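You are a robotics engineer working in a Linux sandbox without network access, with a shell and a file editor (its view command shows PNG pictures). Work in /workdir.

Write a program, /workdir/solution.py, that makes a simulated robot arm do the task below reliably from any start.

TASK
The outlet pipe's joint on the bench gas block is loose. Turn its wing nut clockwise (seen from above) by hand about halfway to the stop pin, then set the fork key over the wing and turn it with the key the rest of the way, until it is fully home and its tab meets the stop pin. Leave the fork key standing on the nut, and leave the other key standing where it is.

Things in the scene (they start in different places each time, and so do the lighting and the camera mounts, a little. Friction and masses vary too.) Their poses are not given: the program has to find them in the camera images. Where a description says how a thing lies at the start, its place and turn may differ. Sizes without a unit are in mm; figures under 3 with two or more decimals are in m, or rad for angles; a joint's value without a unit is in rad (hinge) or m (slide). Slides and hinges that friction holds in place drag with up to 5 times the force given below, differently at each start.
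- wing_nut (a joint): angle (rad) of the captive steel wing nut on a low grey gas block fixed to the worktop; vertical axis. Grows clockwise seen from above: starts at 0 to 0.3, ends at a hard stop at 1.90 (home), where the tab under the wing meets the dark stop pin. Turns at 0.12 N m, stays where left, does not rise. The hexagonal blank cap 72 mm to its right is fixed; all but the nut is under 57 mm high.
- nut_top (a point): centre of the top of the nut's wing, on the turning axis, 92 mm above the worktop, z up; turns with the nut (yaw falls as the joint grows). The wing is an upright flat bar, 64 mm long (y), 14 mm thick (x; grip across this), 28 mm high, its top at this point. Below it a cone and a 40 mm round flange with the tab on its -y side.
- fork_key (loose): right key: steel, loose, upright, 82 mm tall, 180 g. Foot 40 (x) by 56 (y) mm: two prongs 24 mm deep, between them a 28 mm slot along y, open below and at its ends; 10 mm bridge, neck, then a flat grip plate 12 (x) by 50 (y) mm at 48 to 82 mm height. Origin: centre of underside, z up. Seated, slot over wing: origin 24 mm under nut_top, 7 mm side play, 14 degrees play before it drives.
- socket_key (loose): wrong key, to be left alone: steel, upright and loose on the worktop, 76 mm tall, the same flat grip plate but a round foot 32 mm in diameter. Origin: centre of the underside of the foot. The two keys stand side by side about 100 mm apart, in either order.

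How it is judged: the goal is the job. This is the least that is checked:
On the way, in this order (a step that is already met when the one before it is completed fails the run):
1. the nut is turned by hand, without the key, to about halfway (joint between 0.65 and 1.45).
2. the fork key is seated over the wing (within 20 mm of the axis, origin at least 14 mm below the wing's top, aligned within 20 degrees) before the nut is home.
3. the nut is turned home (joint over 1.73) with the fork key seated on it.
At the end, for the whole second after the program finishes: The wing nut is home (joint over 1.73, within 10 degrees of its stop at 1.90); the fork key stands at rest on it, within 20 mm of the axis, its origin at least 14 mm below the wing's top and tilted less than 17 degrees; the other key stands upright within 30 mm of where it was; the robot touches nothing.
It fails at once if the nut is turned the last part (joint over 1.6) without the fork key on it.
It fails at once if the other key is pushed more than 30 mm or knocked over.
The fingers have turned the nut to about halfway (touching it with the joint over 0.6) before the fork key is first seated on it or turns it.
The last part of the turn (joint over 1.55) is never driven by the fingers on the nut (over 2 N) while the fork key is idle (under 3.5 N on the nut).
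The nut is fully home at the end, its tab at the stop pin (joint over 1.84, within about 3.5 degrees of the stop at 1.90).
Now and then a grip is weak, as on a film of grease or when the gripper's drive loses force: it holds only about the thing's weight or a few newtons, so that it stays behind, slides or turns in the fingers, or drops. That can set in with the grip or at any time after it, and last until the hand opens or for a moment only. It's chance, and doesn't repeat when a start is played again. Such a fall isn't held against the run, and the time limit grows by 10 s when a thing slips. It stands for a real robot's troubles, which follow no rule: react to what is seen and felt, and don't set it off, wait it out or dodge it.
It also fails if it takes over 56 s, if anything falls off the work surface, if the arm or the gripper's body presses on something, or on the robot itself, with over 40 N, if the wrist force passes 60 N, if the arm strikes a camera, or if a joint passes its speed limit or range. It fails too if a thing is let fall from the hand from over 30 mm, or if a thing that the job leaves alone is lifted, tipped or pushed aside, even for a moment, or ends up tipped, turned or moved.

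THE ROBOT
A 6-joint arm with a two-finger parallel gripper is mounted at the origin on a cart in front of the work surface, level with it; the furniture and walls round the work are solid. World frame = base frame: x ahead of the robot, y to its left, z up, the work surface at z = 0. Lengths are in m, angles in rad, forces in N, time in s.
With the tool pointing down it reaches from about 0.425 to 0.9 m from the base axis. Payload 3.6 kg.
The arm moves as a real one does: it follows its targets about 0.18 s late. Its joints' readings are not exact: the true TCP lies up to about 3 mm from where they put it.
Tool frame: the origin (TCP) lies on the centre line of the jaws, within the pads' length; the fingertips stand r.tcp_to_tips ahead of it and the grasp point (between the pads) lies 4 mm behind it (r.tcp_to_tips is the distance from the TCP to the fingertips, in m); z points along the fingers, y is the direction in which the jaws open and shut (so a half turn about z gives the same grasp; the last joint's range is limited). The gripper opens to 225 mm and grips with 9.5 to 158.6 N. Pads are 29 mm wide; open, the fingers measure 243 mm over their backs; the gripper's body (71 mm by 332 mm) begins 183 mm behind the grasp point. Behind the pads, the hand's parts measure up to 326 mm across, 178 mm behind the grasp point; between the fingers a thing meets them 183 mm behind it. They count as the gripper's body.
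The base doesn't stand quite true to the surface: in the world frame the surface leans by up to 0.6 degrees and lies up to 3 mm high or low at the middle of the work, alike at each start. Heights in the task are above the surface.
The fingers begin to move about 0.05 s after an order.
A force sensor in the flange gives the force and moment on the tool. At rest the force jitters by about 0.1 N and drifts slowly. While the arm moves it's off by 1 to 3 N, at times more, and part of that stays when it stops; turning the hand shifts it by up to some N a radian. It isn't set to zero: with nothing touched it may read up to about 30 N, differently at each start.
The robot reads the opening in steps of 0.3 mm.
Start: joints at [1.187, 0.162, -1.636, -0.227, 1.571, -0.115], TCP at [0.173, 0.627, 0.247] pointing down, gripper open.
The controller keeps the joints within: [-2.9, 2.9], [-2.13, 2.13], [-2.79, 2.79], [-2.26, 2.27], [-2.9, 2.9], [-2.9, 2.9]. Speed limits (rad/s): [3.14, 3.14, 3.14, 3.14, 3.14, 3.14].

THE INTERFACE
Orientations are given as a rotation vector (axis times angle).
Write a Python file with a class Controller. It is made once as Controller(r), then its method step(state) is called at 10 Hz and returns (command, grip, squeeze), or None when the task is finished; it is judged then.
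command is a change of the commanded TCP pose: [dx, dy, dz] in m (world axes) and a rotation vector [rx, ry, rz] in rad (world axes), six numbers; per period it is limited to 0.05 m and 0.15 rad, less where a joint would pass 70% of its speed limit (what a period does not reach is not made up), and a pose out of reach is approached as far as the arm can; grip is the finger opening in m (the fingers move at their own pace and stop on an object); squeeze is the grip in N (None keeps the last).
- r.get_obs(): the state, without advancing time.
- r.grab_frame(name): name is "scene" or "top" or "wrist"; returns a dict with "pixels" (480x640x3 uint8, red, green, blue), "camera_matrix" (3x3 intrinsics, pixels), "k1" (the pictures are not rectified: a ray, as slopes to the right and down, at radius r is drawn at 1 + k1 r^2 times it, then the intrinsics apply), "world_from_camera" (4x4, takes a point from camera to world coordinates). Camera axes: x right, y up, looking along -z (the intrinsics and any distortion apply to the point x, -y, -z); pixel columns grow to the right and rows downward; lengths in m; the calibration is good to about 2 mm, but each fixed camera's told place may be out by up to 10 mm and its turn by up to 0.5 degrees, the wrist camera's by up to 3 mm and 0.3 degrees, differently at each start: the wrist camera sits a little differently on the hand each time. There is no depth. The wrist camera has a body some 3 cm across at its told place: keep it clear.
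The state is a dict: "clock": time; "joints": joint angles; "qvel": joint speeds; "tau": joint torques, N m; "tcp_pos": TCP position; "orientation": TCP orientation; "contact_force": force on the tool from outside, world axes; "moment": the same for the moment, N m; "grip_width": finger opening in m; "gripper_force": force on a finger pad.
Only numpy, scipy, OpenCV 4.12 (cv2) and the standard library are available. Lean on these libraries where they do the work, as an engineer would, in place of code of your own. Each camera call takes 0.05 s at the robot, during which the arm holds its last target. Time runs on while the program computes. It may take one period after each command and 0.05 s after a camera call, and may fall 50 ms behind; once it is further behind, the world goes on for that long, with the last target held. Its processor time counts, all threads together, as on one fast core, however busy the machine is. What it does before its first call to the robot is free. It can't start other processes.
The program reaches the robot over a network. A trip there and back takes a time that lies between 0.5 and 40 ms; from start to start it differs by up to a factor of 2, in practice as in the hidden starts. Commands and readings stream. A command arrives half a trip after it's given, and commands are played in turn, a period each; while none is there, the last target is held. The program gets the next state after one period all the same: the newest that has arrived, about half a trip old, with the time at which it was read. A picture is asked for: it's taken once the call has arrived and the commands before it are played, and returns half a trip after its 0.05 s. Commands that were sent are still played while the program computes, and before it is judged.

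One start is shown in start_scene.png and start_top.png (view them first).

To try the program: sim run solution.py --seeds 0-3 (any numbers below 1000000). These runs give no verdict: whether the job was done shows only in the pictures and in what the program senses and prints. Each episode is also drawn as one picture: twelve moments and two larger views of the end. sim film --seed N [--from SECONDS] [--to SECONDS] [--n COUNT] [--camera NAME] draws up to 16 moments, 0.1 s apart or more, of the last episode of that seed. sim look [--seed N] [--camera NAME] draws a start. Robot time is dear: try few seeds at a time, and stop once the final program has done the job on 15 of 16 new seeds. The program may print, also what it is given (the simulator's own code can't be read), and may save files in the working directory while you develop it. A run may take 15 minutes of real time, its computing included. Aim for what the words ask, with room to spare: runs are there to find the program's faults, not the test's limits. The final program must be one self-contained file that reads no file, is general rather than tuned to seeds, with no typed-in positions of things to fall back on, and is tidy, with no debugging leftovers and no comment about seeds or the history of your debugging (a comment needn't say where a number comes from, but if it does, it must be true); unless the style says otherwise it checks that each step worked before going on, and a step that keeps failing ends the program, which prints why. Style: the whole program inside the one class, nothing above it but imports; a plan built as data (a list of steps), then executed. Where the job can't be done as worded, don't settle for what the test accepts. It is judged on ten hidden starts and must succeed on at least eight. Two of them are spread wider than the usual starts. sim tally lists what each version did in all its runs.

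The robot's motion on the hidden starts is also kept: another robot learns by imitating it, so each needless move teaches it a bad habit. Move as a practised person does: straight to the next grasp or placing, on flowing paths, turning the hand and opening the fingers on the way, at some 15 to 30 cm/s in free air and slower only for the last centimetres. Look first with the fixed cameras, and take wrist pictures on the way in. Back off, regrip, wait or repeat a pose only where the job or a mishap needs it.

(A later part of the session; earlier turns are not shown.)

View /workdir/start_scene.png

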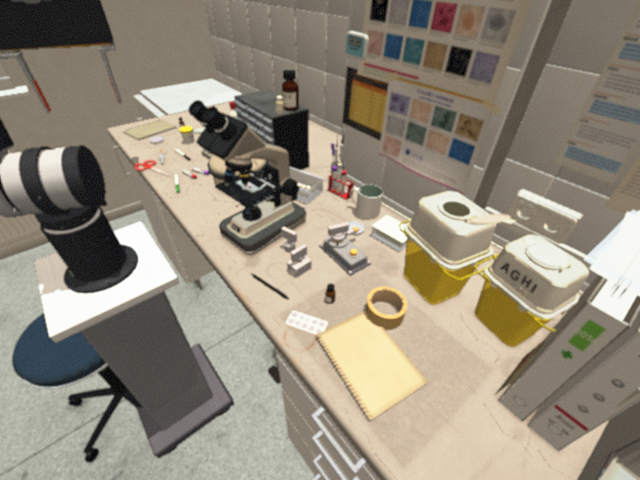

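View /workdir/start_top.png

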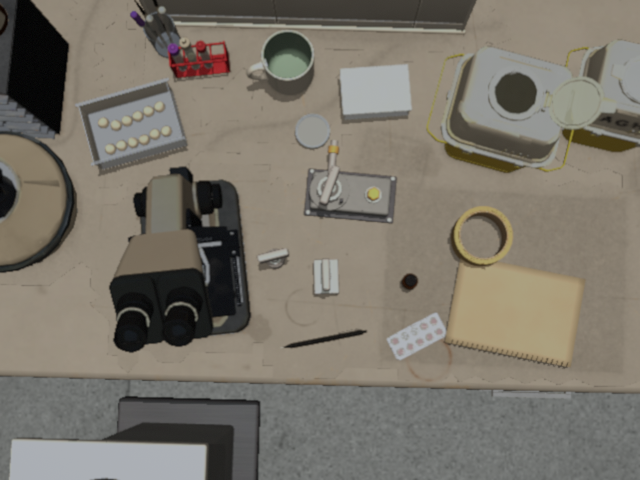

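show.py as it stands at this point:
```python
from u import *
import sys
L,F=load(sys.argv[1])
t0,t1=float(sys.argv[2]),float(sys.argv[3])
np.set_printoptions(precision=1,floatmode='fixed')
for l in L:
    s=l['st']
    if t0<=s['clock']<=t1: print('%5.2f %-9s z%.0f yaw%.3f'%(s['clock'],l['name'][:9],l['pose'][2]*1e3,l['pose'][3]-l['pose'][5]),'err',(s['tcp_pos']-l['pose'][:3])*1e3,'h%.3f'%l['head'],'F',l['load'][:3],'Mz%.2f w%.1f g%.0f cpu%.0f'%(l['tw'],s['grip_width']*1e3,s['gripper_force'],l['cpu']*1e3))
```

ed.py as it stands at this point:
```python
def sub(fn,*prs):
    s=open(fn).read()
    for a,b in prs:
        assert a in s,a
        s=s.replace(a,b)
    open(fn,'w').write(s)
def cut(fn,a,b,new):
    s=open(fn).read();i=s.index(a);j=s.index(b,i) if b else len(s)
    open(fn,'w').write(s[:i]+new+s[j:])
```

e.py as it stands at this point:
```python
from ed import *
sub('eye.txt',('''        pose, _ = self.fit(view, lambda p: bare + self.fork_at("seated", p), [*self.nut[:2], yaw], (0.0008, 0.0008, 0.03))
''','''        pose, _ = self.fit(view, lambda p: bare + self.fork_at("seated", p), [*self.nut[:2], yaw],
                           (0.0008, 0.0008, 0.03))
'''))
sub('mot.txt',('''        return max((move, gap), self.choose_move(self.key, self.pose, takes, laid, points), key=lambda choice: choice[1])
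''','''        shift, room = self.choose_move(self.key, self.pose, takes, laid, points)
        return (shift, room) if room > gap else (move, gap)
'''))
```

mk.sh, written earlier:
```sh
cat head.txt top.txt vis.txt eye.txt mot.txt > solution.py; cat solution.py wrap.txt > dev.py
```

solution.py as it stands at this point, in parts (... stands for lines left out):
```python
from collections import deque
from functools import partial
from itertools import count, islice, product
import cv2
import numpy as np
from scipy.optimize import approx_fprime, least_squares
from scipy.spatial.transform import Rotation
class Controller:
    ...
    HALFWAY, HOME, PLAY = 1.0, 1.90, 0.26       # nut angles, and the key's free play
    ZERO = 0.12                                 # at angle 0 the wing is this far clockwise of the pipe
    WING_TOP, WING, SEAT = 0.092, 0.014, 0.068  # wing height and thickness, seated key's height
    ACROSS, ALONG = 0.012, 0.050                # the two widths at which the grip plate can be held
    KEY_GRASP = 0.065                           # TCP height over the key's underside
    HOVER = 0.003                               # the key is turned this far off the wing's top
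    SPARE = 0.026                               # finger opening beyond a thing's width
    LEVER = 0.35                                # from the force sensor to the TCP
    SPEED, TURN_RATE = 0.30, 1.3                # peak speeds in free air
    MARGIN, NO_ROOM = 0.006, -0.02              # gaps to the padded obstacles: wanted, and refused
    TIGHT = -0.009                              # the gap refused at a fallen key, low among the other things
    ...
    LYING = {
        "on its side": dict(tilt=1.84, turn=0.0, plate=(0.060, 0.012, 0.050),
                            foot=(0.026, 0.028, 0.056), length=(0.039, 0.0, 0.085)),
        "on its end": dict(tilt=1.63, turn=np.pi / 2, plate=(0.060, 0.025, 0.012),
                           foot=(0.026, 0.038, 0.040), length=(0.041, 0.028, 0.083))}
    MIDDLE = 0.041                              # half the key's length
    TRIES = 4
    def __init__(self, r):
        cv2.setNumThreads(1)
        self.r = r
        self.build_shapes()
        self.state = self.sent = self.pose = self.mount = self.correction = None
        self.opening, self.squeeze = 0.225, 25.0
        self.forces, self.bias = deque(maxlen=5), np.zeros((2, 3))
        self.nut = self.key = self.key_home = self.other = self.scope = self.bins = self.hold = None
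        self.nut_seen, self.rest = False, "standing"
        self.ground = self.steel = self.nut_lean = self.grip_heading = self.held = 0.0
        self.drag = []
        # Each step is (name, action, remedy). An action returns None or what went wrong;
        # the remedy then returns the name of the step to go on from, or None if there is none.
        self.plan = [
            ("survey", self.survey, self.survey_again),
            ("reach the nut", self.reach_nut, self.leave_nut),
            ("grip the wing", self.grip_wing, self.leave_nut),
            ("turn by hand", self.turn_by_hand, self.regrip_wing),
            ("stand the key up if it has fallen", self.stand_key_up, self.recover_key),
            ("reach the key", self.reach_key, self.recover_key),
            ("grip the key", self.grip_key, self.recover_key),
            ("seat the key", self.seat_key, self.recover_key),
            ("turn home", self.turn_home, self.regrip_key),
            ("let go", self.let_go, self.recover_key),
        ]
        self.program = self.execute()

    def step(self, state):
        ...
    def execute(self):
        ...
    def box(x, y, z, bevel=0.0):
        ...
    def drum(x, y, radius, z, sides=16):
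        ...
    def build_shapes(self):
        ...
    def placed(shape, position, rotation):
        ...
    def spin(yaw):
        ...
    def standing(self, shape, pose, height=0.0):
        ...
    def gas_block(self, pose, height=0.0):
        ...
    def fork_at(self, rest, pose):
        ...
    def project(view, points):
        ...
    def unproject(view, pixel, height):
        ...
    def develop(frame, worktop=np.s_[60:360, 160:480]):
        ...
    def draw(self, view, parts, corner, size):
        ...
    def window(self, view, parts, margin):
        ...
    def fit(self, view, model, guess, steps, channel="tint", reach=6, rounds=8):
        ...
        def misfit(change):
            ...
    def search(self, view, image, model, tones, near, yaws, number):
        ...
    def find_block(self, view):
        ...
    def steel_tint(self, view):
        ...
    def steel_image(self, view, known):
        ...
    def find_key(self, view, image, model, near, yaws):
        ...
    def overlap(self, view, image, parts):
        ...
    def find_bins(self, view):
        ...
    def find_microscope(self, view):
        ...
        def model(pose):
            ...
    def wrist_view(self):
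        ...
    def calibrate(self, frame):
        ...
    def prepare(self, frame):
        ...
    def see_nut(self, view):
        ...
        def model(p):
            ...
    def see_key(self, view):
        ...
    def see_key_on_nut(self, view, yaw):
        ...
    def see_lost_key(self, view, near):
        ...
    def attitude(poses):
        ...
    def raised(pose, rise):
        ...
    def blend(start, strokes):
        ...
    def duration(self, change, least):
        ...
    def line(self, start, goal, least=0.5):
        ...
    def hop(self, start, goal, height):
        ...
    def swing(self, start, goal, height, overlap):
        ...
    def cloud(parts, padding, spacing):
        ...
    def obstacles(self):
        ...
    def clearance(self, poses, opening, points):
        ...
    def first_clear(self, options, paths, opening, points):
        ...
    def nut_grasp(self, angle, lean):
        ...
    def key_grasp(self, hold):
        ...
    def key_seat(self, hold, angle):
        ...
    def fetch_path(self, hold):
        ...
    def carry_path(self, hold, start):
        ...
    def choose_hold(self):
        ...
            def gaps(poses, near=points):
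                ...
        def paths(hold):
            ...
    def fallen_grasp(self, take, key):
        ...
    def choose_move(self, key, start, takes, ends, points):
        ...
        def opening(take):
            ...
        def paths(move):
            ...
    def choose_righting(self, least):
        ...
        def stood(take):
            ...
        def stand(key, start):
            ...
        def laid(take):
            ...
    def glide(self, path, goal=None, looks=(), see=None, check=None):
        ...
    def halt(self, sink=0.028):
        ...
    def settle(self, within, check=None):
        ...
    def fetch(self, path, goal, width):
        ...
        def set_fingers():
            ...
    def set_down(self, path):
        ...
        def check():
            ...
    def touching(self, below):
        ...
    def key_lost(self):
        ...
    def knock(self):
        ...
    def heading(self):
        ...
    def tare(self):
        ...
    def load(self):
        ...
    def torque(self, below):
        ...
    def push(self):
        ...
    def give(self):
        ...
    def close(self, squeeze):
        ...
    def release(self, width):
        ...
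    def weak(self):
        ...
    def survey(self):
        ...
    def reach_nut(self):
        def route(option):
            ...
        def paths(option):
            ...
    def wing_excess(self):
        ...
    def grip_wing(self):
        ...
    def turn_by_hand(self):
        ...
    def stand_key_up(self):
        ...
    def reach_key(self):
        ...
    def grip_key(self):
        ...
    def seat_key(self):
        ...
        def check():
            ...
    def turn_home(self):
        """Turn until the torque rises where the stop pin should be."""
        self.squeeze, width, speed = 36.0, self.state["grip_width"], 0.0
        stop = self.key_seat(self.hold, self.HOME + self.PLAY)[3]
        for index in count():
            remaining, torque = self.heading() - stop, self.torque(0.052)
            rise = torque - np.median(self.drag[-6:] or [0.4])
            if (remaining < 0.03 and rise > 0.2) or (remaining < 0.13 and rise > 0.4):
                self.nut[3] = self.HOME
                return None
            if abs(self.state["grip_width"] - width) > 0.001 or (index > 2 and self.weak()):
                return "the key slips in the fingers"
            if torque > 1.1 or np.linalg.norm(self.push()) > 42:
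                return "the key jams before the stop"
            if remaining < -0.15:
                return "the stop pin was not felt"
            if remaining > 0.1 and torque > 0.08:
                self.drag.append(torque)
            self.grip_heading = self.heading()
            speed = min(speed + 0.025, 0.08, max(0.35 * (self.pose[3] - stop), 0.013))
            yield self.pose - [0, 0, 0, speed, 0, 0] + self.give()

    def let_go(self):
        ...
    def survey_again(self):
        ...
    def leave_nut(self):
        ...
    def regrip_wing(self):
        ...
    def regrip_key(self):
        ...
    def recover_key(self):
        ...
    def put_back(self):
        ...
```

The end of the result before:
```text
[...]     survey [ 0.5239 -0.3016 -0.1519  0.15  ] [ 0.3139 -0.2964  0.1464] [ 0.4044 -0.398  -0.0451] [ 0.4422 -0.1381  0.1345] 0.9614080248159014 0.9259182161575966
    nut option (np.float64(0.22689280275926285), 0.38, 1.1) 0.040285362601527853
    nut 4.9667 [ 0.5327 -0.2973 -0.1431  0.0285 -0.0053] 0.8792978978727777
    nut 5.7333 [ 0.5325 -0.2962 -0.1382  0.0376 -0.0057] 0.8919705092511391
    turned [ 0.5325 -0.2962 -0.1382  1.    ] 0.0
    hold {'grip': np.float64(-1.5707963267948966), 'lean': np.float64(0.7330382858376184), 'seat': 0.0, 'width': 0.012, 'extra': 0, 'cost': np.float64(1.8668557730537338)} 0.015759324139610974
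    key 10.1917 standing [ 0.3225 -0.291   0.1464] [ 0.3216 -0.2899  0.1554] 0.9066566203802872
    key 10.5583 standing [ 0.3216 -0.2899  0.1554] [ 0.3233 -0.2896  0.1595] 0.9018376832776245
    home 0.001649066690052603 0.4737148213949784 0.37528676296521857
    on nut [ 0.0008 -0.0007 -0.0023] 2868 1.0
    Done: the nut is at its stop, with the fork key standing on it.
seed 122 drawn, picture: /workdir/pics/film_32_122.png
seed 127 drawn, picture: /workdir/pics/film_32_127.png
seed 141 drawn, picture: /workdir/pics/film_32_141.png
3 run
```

```bash
cd /workdir && python show.py 5449 15.5 19.2 | cut -c1-130; python show.py 5483 15.5 18 | cut -c1-130
```

View /workdir/pics/film_32_141.png

```text
15.50 turn_home z136 yaw-1.819 err [ 0.8  2.8 -3.8] h-1.586 F [3.6 1.8 2.1] Mz-0.13 w11.9 g36 cpu0
15.60 turn_home z136 yaw-1.899 err [ 0.9  2.9 -3.8] h-1.666 F [ 5.5  2.1 -1.3] Mz-0.16 w11.9 g36 cpu0
15.70 turn_home z136 yaw-1.979 err [ 1.1  3.0 -3.7] h-1.745 F [ 7.0  2.4 -3.2] Mz-0.21 w11.9 g36 cpu0
15.80 turn_home z136 yaw-2.059 err [ 1.2  3.0 -3.6] h-1.825 F [ 7.9  3.0 -4.1] Mz-0.28 w11.9 g36 cpu1
15.90 turn_home z136 yaw-2.139 err [ 1.1  2.9 -3.6] h-1.906 F [ 8.3  3.7 -5.1] Mz-0.34 w11.9 g36 cpu0
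16.00 turn_home z136 yaw-2.219 err [ 1.1  2.9 -3.6] h-1.986 F [ 8.7  3.6 -5.0] Mz-0.38 w11.9 g36 cpu1
16.10 turn_home z136 yaw-2.293 err [ 1.1  2.7 -3.5] h-2.066 F [ 9.1  3.0 -5.3] Mz-0.48 w11.9 g36 cpu0
16.20 turn_home z136 yaw-2.341 err [ 1.0  2.5 -3.5] h-2.145 F [ 9.6  2.9 -6.2] Mz-0.51 w11.9 g36 cpu0
16.30 turn_home z136 yaw-2.372 err [ 0.9  2.4 -3.4] h-2.221 F [10.4  3.2 -7.8] Mz-0.55 w11.9 g36 cpu0
16.40 turn_home z136 yaw-2.392 err [ 0.6  2.6 -3.3] h-2.282 F [10.9  2.9 -8.7] Mz-0.62 w11.9 g36 cpu0
16.50 turn_home z136 yaw-2.405 err [ 0.4  2.7 -3.2] h-2.327 F [11.1  2.4 -9.3] Mz-0.62 w11.9 g36 cpu1
16.60 turn_home z135 yaw-2.418 err [ 0.2  2.7 -3.1] h-2.357 F [10.9  1.7 -9.0] Mz-0.64 w11.9 g36 cpu0
16.70 turn_home z135 yaw-2.431 err [ 0.3  2.7 -2.9] h-2.378 F [ 13.2   0.1 -10.4] Mz-0.62 w11.9 g36 cpu0
16.80 turn_home z135 yaw-2.444 err [ 0.4  2.6 -2.6] h-2.394 F [ 14.5  -0.3 -11.0] Mz-0.58 w11.9 g36 cpu0
16.90 turn_home z135 yaw-2.457 err [ 0.5  2.4 -2.4] h-2.408 F [ 15.2  -0.8 -11.2] Mz-0.55 w11.9 g36 cpu1
17.00 turn_home z135 yaw-2.470 err [ 0.5  2.3 -2.3] h-2.422 F [ 16.1  -0.8 -11.8] Mz-0.58 w11.9 g36 cpu0
17.10 turn_home z135 yaw-2.483 err [ 0.5  2.3 -2.2] h-2.435 F [ 15.6  -1.3 -10.8] Mz-0.52 w11.9 g36 cpu0
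17.20 turn_home z135 yaw-2.496 err [ 0.6  2.3 -2.2] h-2.447 F [12.9  0.1 -7.9] Mz-0.20 w11.9 g36 cpu1
17.30 turn_home z135 yaw-2.509 err [ 0.6  2.3 -2.3] h-2.460 F [11.4  1.3 -6.4] Mz0.04 w11.9 g36 cpu0
17.40 turn_home z135 yaw-2.522 err [ 0.7  2.3 -2.4] h-2.473 F [10.9  2.1 -6.6] Mz0.18 w12.2 g37 cpu0
17.50 let_go    z135 yaw-2.456 err [ 0.8  2.4 -2.5] h-2.486 F [ 9.9  2.7 -5.5] Mz0.38 w12.2 g37 cpu1
17.60 let_go    z135 yaw-2.456 err [ 0.8  2.6 -2.6] h-2.497 F [  7.6   5.6 -11.3] Mz-0.92 w14.7 g0 cpu1
17.70 let_go    z138 yaw-2.456 err [ 0.2  3.9 -5.8] h-2.488 F [ 7.4  5.3 -8.9] Mz-0.88 w26.0 g0 cpu0
17.80 let_go    z148 yaw-2.456 err [ -0.3   2.6 -14.3] h-2.470 F [ 6.8  4.5 -8.5] Mz-0.88 w36.0 g0 cpu1
17.90 let_go    z162 yaw-2.456 err [ -0.5   1.6 -26.0] h-2.462 F [ 7.0  4.7 -8.6] Mz-0.88 w37.7 g0 cpu0
18.00 let_go    z177 yaw-2.456 err [ -1.0   1.6 -36.8] h-2.459 F [  7.7   5.6 -10.7] Mz-0.89 w37.9 g0 cpu0
18.10 let_go    z191 yaw-2.456 err [ -0.8   1.0 -40.1] h-2.458 F [ 7.3  5.1 -9.4] Mz-0.91 w37.9 g0 cpu0
18.20 let_go    z201 yaw-2.456 err [ -0.6   0.7 -37.1] h-2.458 F [ 6.9  4.8 -8.6] Mz-0.89 w37.9 g0 cpu0
18.30 let_go    z205 yaw-2.456 err [ -0.5   0.4 -27.4] h-2.458 F [ 7.0  4.9 -8.4] Mz-0.89 w37.9 g0 cpu0
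18.40 let_go    z205 yaw-2.456 err [ -0.4   0.2 -15.5] h-2.458 F [ 6.3  4.2 -7.2] Mz-0.89 w37.9 g0 cpu1
18.50 -         z205 yaw-2.456 err [-0.4  0.2 -7.4] h-2.458 F [ 6.7  4.6 -7.7] Mz-0.90 w37.9 g0 cpu56
15.56 turn_home z130 yaw-2.361 err [ 2.2  2.4 -2.5] h-2.212 F [ 3.5 -2.4  1.9] Mz0.07 w11.9 g36 cpu0
15.66 turn_home z130 yaw-2.381 err [ 1.9  2.5 -2.4] h-2.275 F [ 2.7 -3.5  2.1] Mz0.04 w11.9 g36 cpu0
15.76 turn_home z130 yaw-2.394 err [ 1.5  2.6 -2.4] h-2.320 F [ 2.3 -4.1  1.7] Mz0.04 w11.9 g36 cpu0
15.86 turn_home z130 yaw-2.407 err [ 1.5  2.7 -2.1] h-2.352 F [ 4.4 -6.1  1.9] Mz0.13 w11.9 g36 cpu0
15.96 turn_home z130 yaw-2.420 err [ 1.9  2.6 -1.6] h-2.373 F [ 6.5 -6.8  1.2] Mz0.17 w11.9 g36 cpu0
16.06 turn_home z130 yaw-2.433 err [ 2.0  2.5 -1.2] h-2.390 F [ 7.5 -7.8  1.5] Mz0.24 w11.9 g36 cpu0
16.16 turn_home z130 yaw-2.446 err [ 2.2  2.5 -0.9] h-2.404 F [ 8.6 -8.3  1.5] Mz0.24 w11.9 g36 cpu0
16.26 let_go    z130 yaw-2.387 err [ 2.3  2.5 -0.8] h-2.417 F [ 8.1 -7.8  2.0] Mz0.47 w11.9 g36 cpu1
16.36 let_go    z130 yaw-2.387 err [ 2.1  2.8 -1.1] h-2.428 F [-2.9 -1.1  4.7] Mz-0.12 w13.6 g0 cpu0
16.46 let_go    z134 yaw-2.387 err [ 1.2  4.3 -5.1] h-2.421 F [-2.5 -1.6  4.6] Mz-0.11 w24.4 g0 cpu0
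16.56 let_go    z144 yaw-2.387 err [  0.6   3.3 -13.5] h-2.404 F [-2.4 -1.9  5.3] Mz-0.11 w35.5 g0 cpu1
16.66 let_go    z158 yaw-2.387 err [  0.2   2.1 -25.7] h-2.395 F [-2.5 -2.0  5.6] Mz-0.10 w37.7 g0 cpu0
16.76 let_go    z173 yaw-2.387 err [ -0.5   2.2 -37.2] h-2.391 F [-1.5 -0.9  3.0] Mz-0.13 w37.9 g0 cpu0
16.86 let_go    z186 yaw-2.387 err [ -0.2   1.5 -40.7] h-2.389 F [-1.6 -1.2  3.8] Mz-0.09 w37.9 g0 cpu0
16.96 let_go    z196 yaw-2.387 err [ -0.0   1.1 -37.7] h-2.389 F [-1.8 -1.3  4.4] Mz-0.10 w37.9 g0 cpu0
17.06 let_go    z200 yaw-2.387 err [  0.1   0.9 -27.9] h-2.389 F [-2.6 -2.1  5.9] Mz-0.11 w37.9 g0 cpu0
17.16 let_go    z200 yaw-2.387 err [  0.2   0.7 -15.8] h-2.389 F [-2.5 -1.9  5.8] Mz-0.12 w37.9 g0 cpu0
17.26 -         z200 yaw-2.387 err [ 0.2  0.7 -7.4] h-2.389 F [-2.9 -2.3  6.4] Mz-0.12 w37.9 g0 cpu51
```

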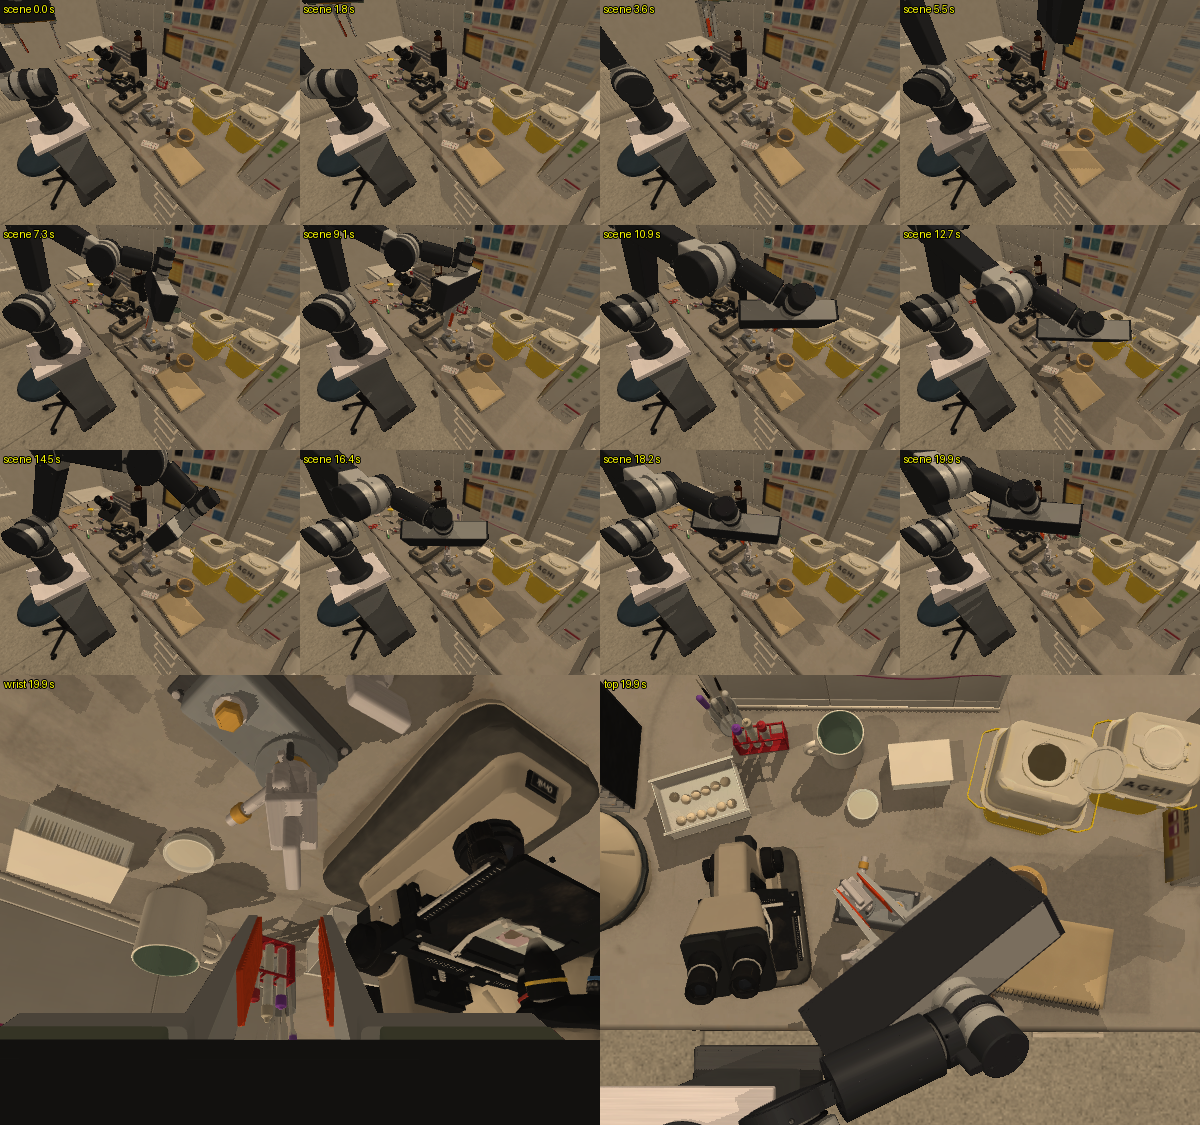

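```bash
cd /workdir && cat > e.py <<'EOF'
from ed import *
sub('mot.txt',('''        for index in count():
            remaining, torque = self.heading() - stop, self.torque(0.052)
            rise = torque - np.median(self.drag[-6:] or [0.4])
            if (remaining < 0.03 and rise > 0.2) or (remaining < 0.13 and rise > 0.4):
''','''        driving, drag = self.heading() - stop - self.PLAY - 0.14, deque(maxlen=3)
        for index in count():
            remaining, torque = self.heading() - stop, self.torque(0.052)
            rise = torque - np.median(drag or [0.45])
            if (remaining < 0.03 and rise > 0.3) or (remaining < 0.13 and rise > 0.45):
'''),
('if torque > 1.1 or','if rise > 0.8 or'),
('''            if remaining > 0.1 and torque > 0.08:
                self.drag.append(torque)
''','''            if 0.1 < remaining < driving:
                drag.append(torque)
'''),
('''"""Turn until the torque rises where the stop pin should be."""''','''"""Turn until the torque rises above the nut's drag, where the stop pin should be."""'''))
sub('top.txt',('        self.drag = []\n',''))
EOF
python e.py; sh mk.sh; awk 'length>120{print FNR": "length}' solution.py; python - <<'EOF'
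import ast,re
s=open('solution.py').read();t=ast.parse(s)
print([type(n).__name__ for n in t.body])
for n in ast.walk(t):
    if isinstance(n,ast.FunctionDef) and len(re.findall(r'\b'+n.name+r'\b',s))<2: print('unused',n.name)
for a in set(re.findall(r'self\.(\w+)',s))|set(re.findall(r'\b[A-Z_]{3,}\b',s)):
    if len(re.findall(r'\b'+a+r'\b',s))<2: print('once',a)
EOF
sim run solution.py --seeds 2000-2003 | cut -c1-220
```

```text
['ImportFrom', 'ImportFrom', 'ImportFrom', 'Import', 'Import', 'ImportFrom', 'ImportFrom', 'ClassDef']
unused __init__
once ZYZ
once MORPH_GRADIENT
once TM_SQDIFF
once CC_STAT_AREA
once LINE_AA
once ZYX
seed 2000: ran (21.0 s, 0.15 s of it while the program computed)
  peaks (forces smoothed over 0.04 s; joint_speed as a share of its limit): {'wrist_N': 8.38, 'joint_speed': 0.39}
  printed:
    11.6 s, seat the key: the grip has gone weak
    Done: the nut is at its stop, with the fork key standing on it.
seed 2001: ran (20.46 s, 0.18 s of it while the program computed)
  peaks (forces smoothed over 0.04 s; joint_speed as a share of its limit): {'wrist_N': 18.42, 'joint_speed': 0.39}
  printed:
    Done: the nut is at its stop, with the fork key standing on it.
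seed 2002: ran (18.63 s, 0.29 s of it while the program computed)
  peaks (forces smoothed over 0.04 s; joint_speed as a share of its limit): {'wrist_N': 11.82, 'joint_speed': 0.39}
  printed:
    Done: the nut is at its stop, with the fork key standing on it.
seed 2003: ran (18.13 s, 0.25 s of it while the program computed)
  peaks (forces smoothed over 0.04 s; joint_speed as a share of its limit): {'wrist_N': 14.84, 'joint_speed': 0.4}
  printed:
    Done: the nut is at its stop, with the fork key standing on it.
seed 2000 drawn, picture: /workdir/pics/film_36_2000.png
seed 2001 drawn, picture: /workdir/pics/film_36_2001.png
seed 2002 drawn, picture: /workdir/pics/film_36_2002.png
seed 2003 drawn, picture: /workdir/pics/film_36_2003.png
4 run
```

```bash
cd /workdir && cat > ends.py <<'EOF'
import cv2,sys,glob,numpy as np,os
ims=[]
for s in sys.argv[1:]:
    f=max(glob.glob(f'pics/film_*_{s}.png'),key=os.path.getmtime); im=cv2.imread(f)[675:]
    a=cv2.resize(im[0:260,170:430],None,fx=1.73,fy=1.73,interpolation=cv2.INTER_CUBIC); b=cv2.resize(im[100:400,720:1020],(a.shape[1],a.shape[0]),interpolation=cv2.INTER_CUBIC)
    x=np.hstack([a,b]); cv2.putText(x,s,(5,25),0,0.8,(0,255,255),2); ims.append(x)
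cv2.imwrite('a.png',np.vstack([np.hstack(ims[i:i+2]) for i in range(0,len(ims),2)]))
EOF
python ends.py 2000 2001 2002 2003
```

View /workdir/a.png

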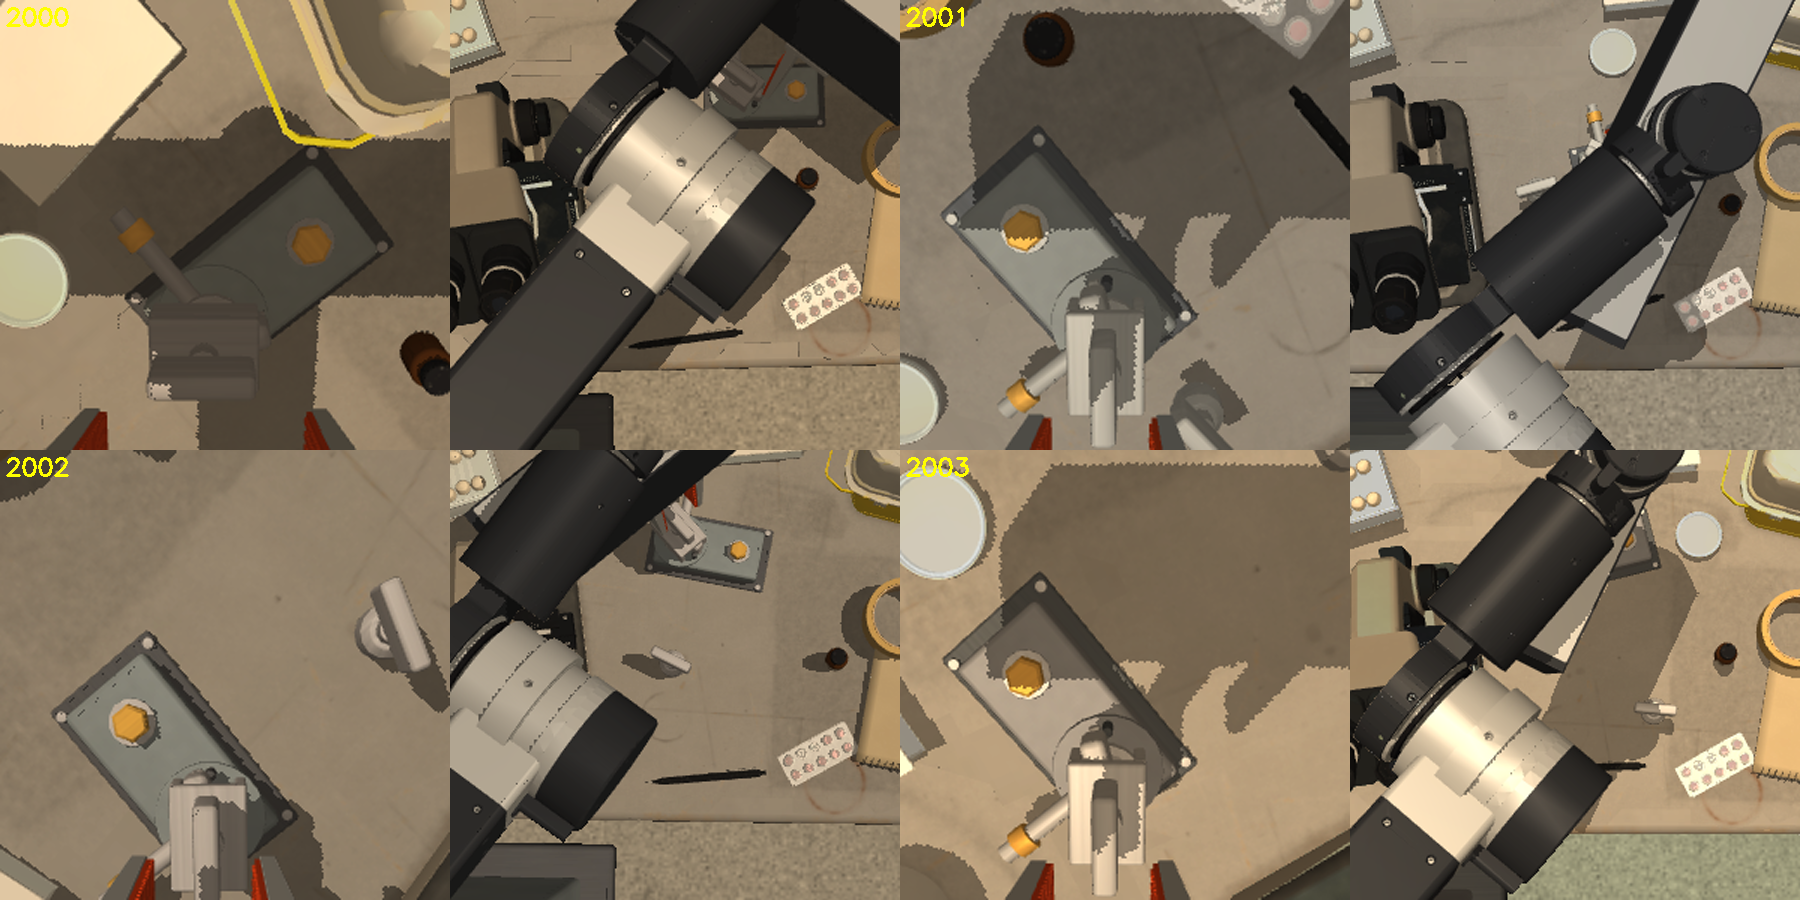

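```bash
cd /workdir && sim run solution.py --seeds 2004-2009 | grep -v drawn | cut -c1-220; python ends.py 2004 2005 2006 2007 2008 2009
```

View /workdir/a.png

```text
seed 2004: ran (22.45 s, 0.2 s of it while the program computed)
  peaks (forces smoothed over 0.04 s; joint_speed as a share of its limit): {'wrist_N': 11.25, 'joint_speed': 0.4}
  printed:
    16.3 s, turn home: the key slips in the fingers
    Done: the nut is at its stop, with the fork key standing on it.
seed 2005: ran (18.6 s, 0.14 s of it while the program computed)
  peaks (forces smoothed over 0.04 s; joint_speed as a share of its limit): {'wrist_N': 24.93, 'joint_speed': 0.39}
  printed:
    Done: the nut is at its stop, with the fork key standing on it.
seed 2006: ran (19.39 s, 0.22 s of it while the program computed)
  peaks (forces smoothed over 0.04 s; joint_speed as a share of its limit): {'wrist_N': 9.19, 'joint_speed': 0.38}
  printed:
    Done: the nut is at its stop, with the fork key standing on it.
seed 2007: ran (17.66 s, 0.2 s of it while the program computed)
  peaks (forces smoothed over 0.04 s; joint_speed as a share of its limit): {'wrist_N': 8.09, 'joint_speed': 0.38}
  printed:
    Done: the nut is at its stop, with the fork key standing on it.
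seed 2008: ran (18.56 s, 0.21 s of it while the program computed)
  peaks (forces smoothed over 0.04 s; joint_speed as a share of its limit): {'wrist_N': 8.64, 'joint_speed': 0.38}
  printed:
    Done: the nut is at its stop, with the fork key standing on it.
seed 2009: ran (18.62 s, 0.17 s of it while the program computed)
  peaks (forces smoothed over 0.04 s; joint_speed as a share of its limit): {'wrist_N': 12.16, 'joint_speed': 0.38}
  printed:
    Done: the nut is at its stop, with the fork key standing on it.
6 run
```

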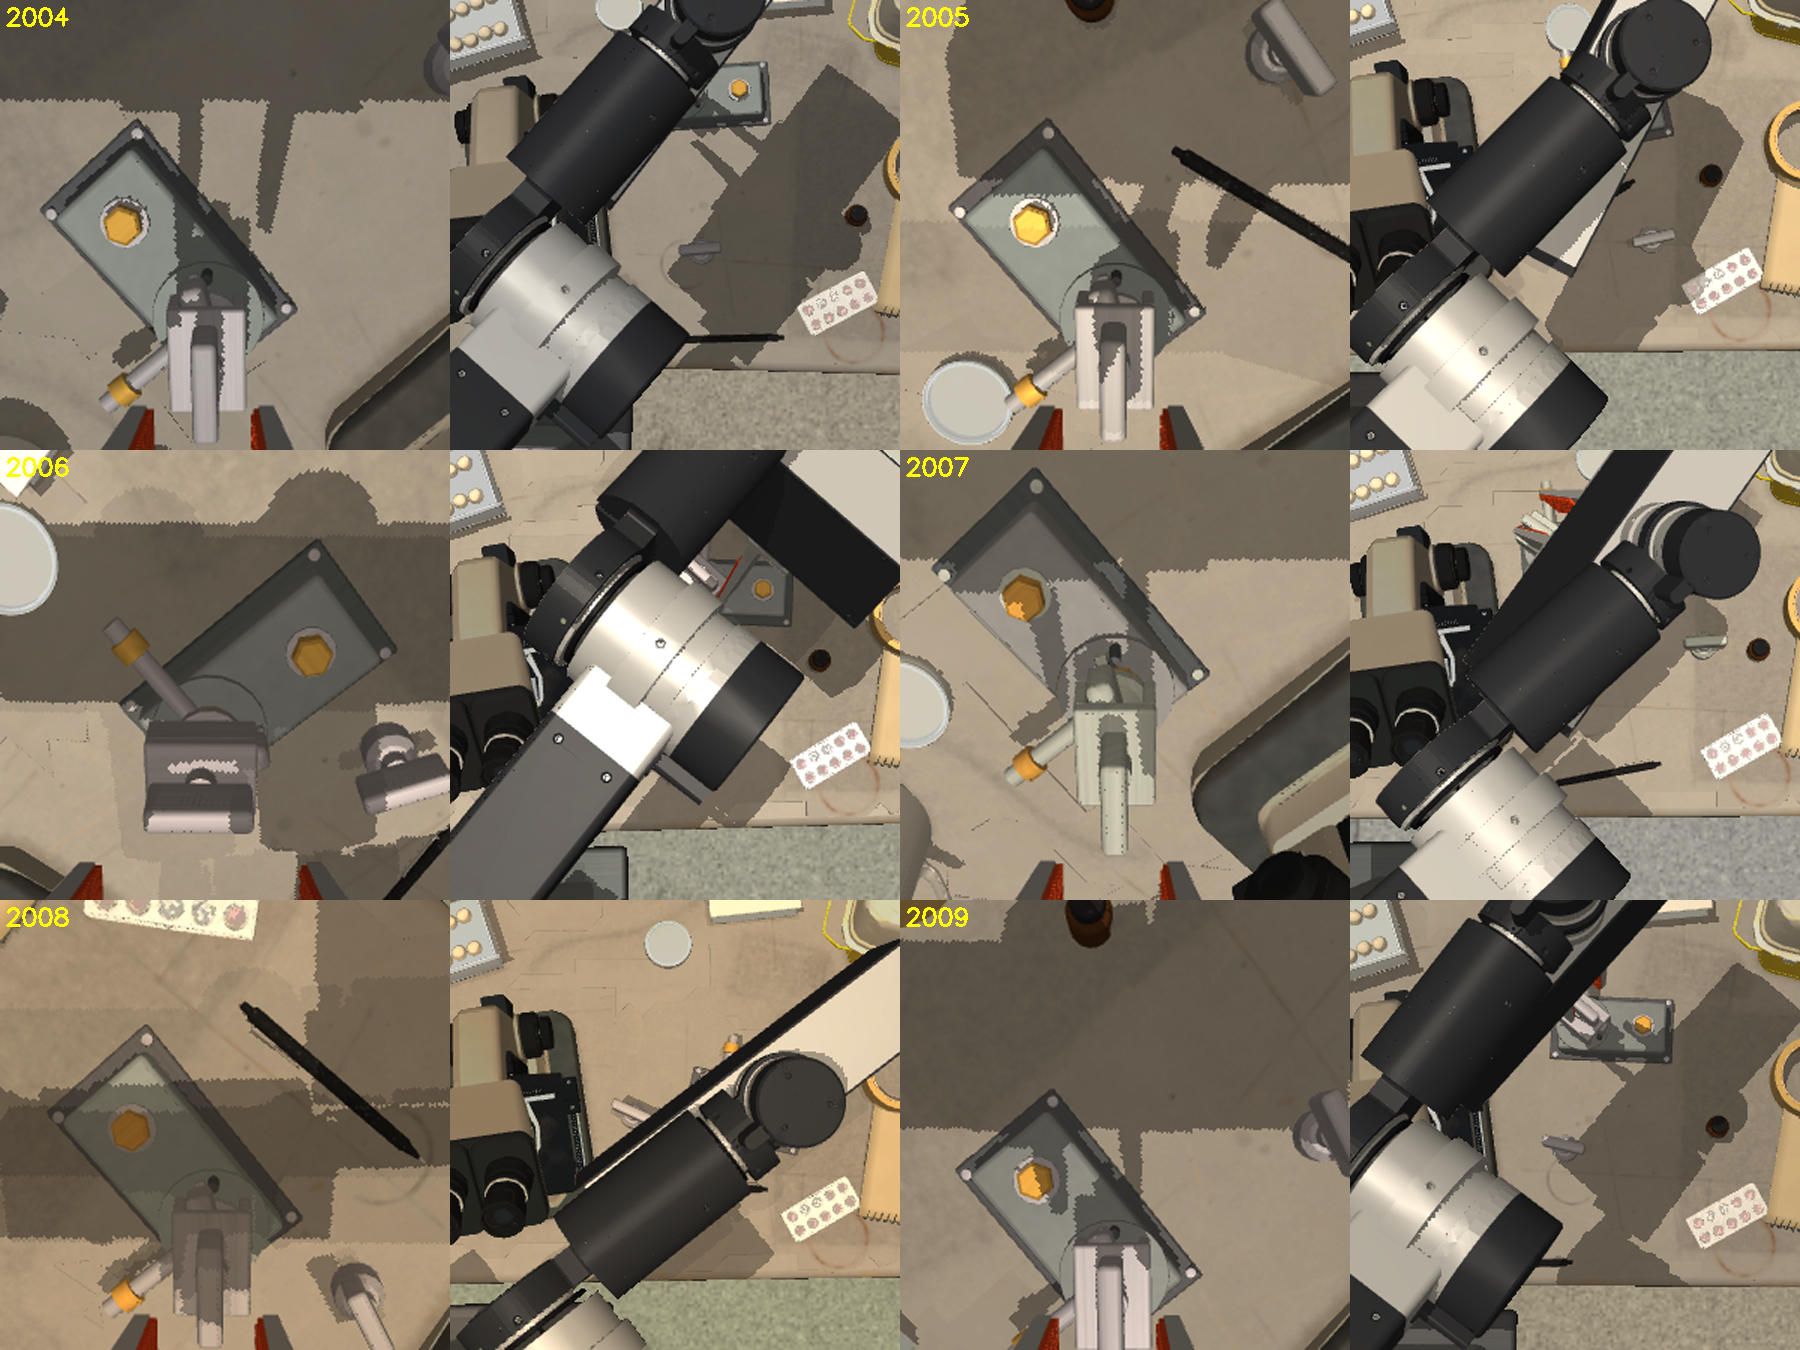

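```bash
cd /workdir && sim run solution.py --seeds 2010-2015 | grep -v drawn | cut -c1-220; python ends.py 2010 2011 2012 2013 2014 2015; sim tally | tail -8
```

View /workdir/a.png

```text
seed 2010: ran (19.23 s, 0.17 s of it while the program computed)
  peaks (forces smoothed over 0.04 s; joint_speed as a share of its limit): {'wrist_N': 12.58, 'joint_speed': 0.38}
  printed:
    Done: the nut is at its stop, with the fork key standing on it.
seed 2011: ran (18.77 s, 0.12 s of it while the program computed)
  peaks (forces smoothed over 0.04 s; joint_speed as a share of its limit): {'wrist_N': 12.05, 'joint_speed': 0.4}
  printed:
    Done: the nut is at its stop, with the fork key standing on it.
seed 2012: ran (19.12 s, 0.24 s of it while the program computed)
  peaks (forces smoothed over 0.04 s; joint_speed as a share of its limit): {'wrist_N': 7.96, 'joint_speed': 0.4}
  printed:
    Done: the nut is at its stop, with the fork key standing on it.
seed 2013: ran (18.04 s, 0.19 s of it while the program computed)
  peaks (forces smoothed over 0.04 s; joint_speed as a share of its limit): {'wrist_N': 18.95, 'joint_speed': 0.39}
  printed:
    Done: the nut is at its stop, with the fork key standing on it.
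seed 2014: ran (19.16 s, 0.2 s of it while the program computed)
  peaks (forces smoothed over 0.04 s; joint_speed as a share of its limit): {'wrist_N': 8.7, 'joint_speed': 0.4}
  printed:
    Done: the nut is at its stop, with the fork key standing on it.
seed 2015: ran (18.52 s, 0.26 s of it while the program computed)
  peaks (forces smoothed over 0.04 s; joint_speed as a share of its limit): {'wrist_N': 13.81, 'joint_speed': 0.39}
  printed:
    Done: the nut is at its stop, with the fork key standing on it.
6 run
version 10, devf.py: 2 runs, on seeds 5,8; peak wrist force 31 N, highest fall 86 mm, largest shift of a thing to be left alone 0 mm
version 11, devf.py: 1 runs, on seeds 5; peak wrist force 7 N, highest fall 56 mm, largest shift of a thing to be left alone 0 mm
version 12, devf.py: 1 runs, on seeds 5; peak wrist force 62 N, highest fall 63 mm, largest shift of a thing to be left alone 0 mm
version 13, devf.py: 1 runs, on seeds 104; peak wrist force 10 N, highest fall 0 mm, largest shift of a thing to be left alone 0 mm
version 14, devf.py: 1 runs, on seeds 107; peak wrist force 19 N, highest fall 1 mm, largest shift of a thing to be left alone 0 mm
version 15, devf.py: 2 runs, on seeds 5,8; peak wrist force 30 N, highest fall 56 mm, largest shift of a thing to be left alone 17 mm
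version 16, dev.py: 3 runs, on seeds 122,127,141; peak wrist force 26 N, highest fall 1 mm, largest shift of a thing to be left alone 0 mm
version 17, solution.py as it stands: 16 runs, on seeds 2000-2015; peak wrist force 25 N, highest fall 1 mm, largest shift of a thing to be left alone 0 mm
```

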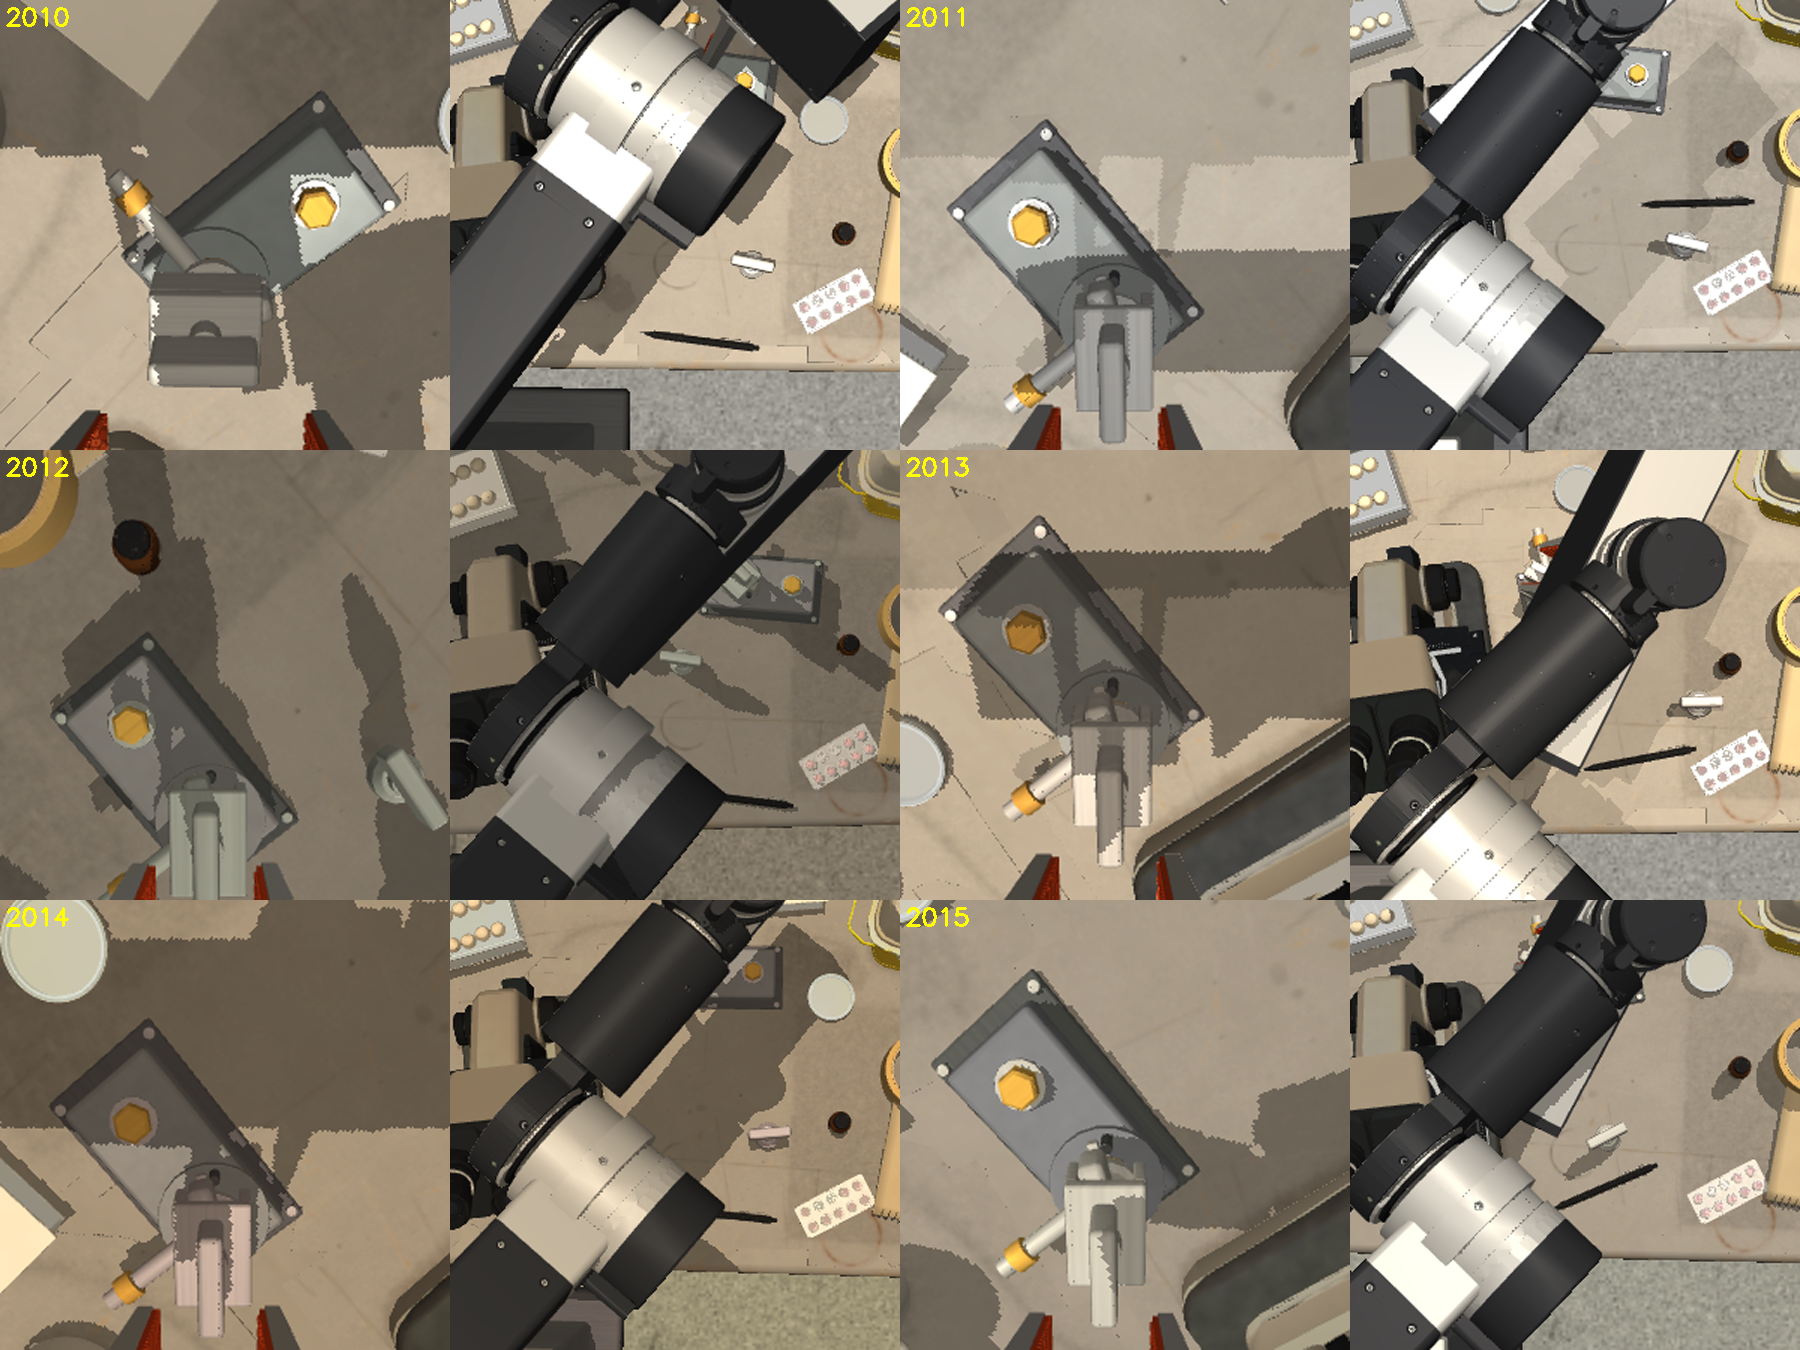

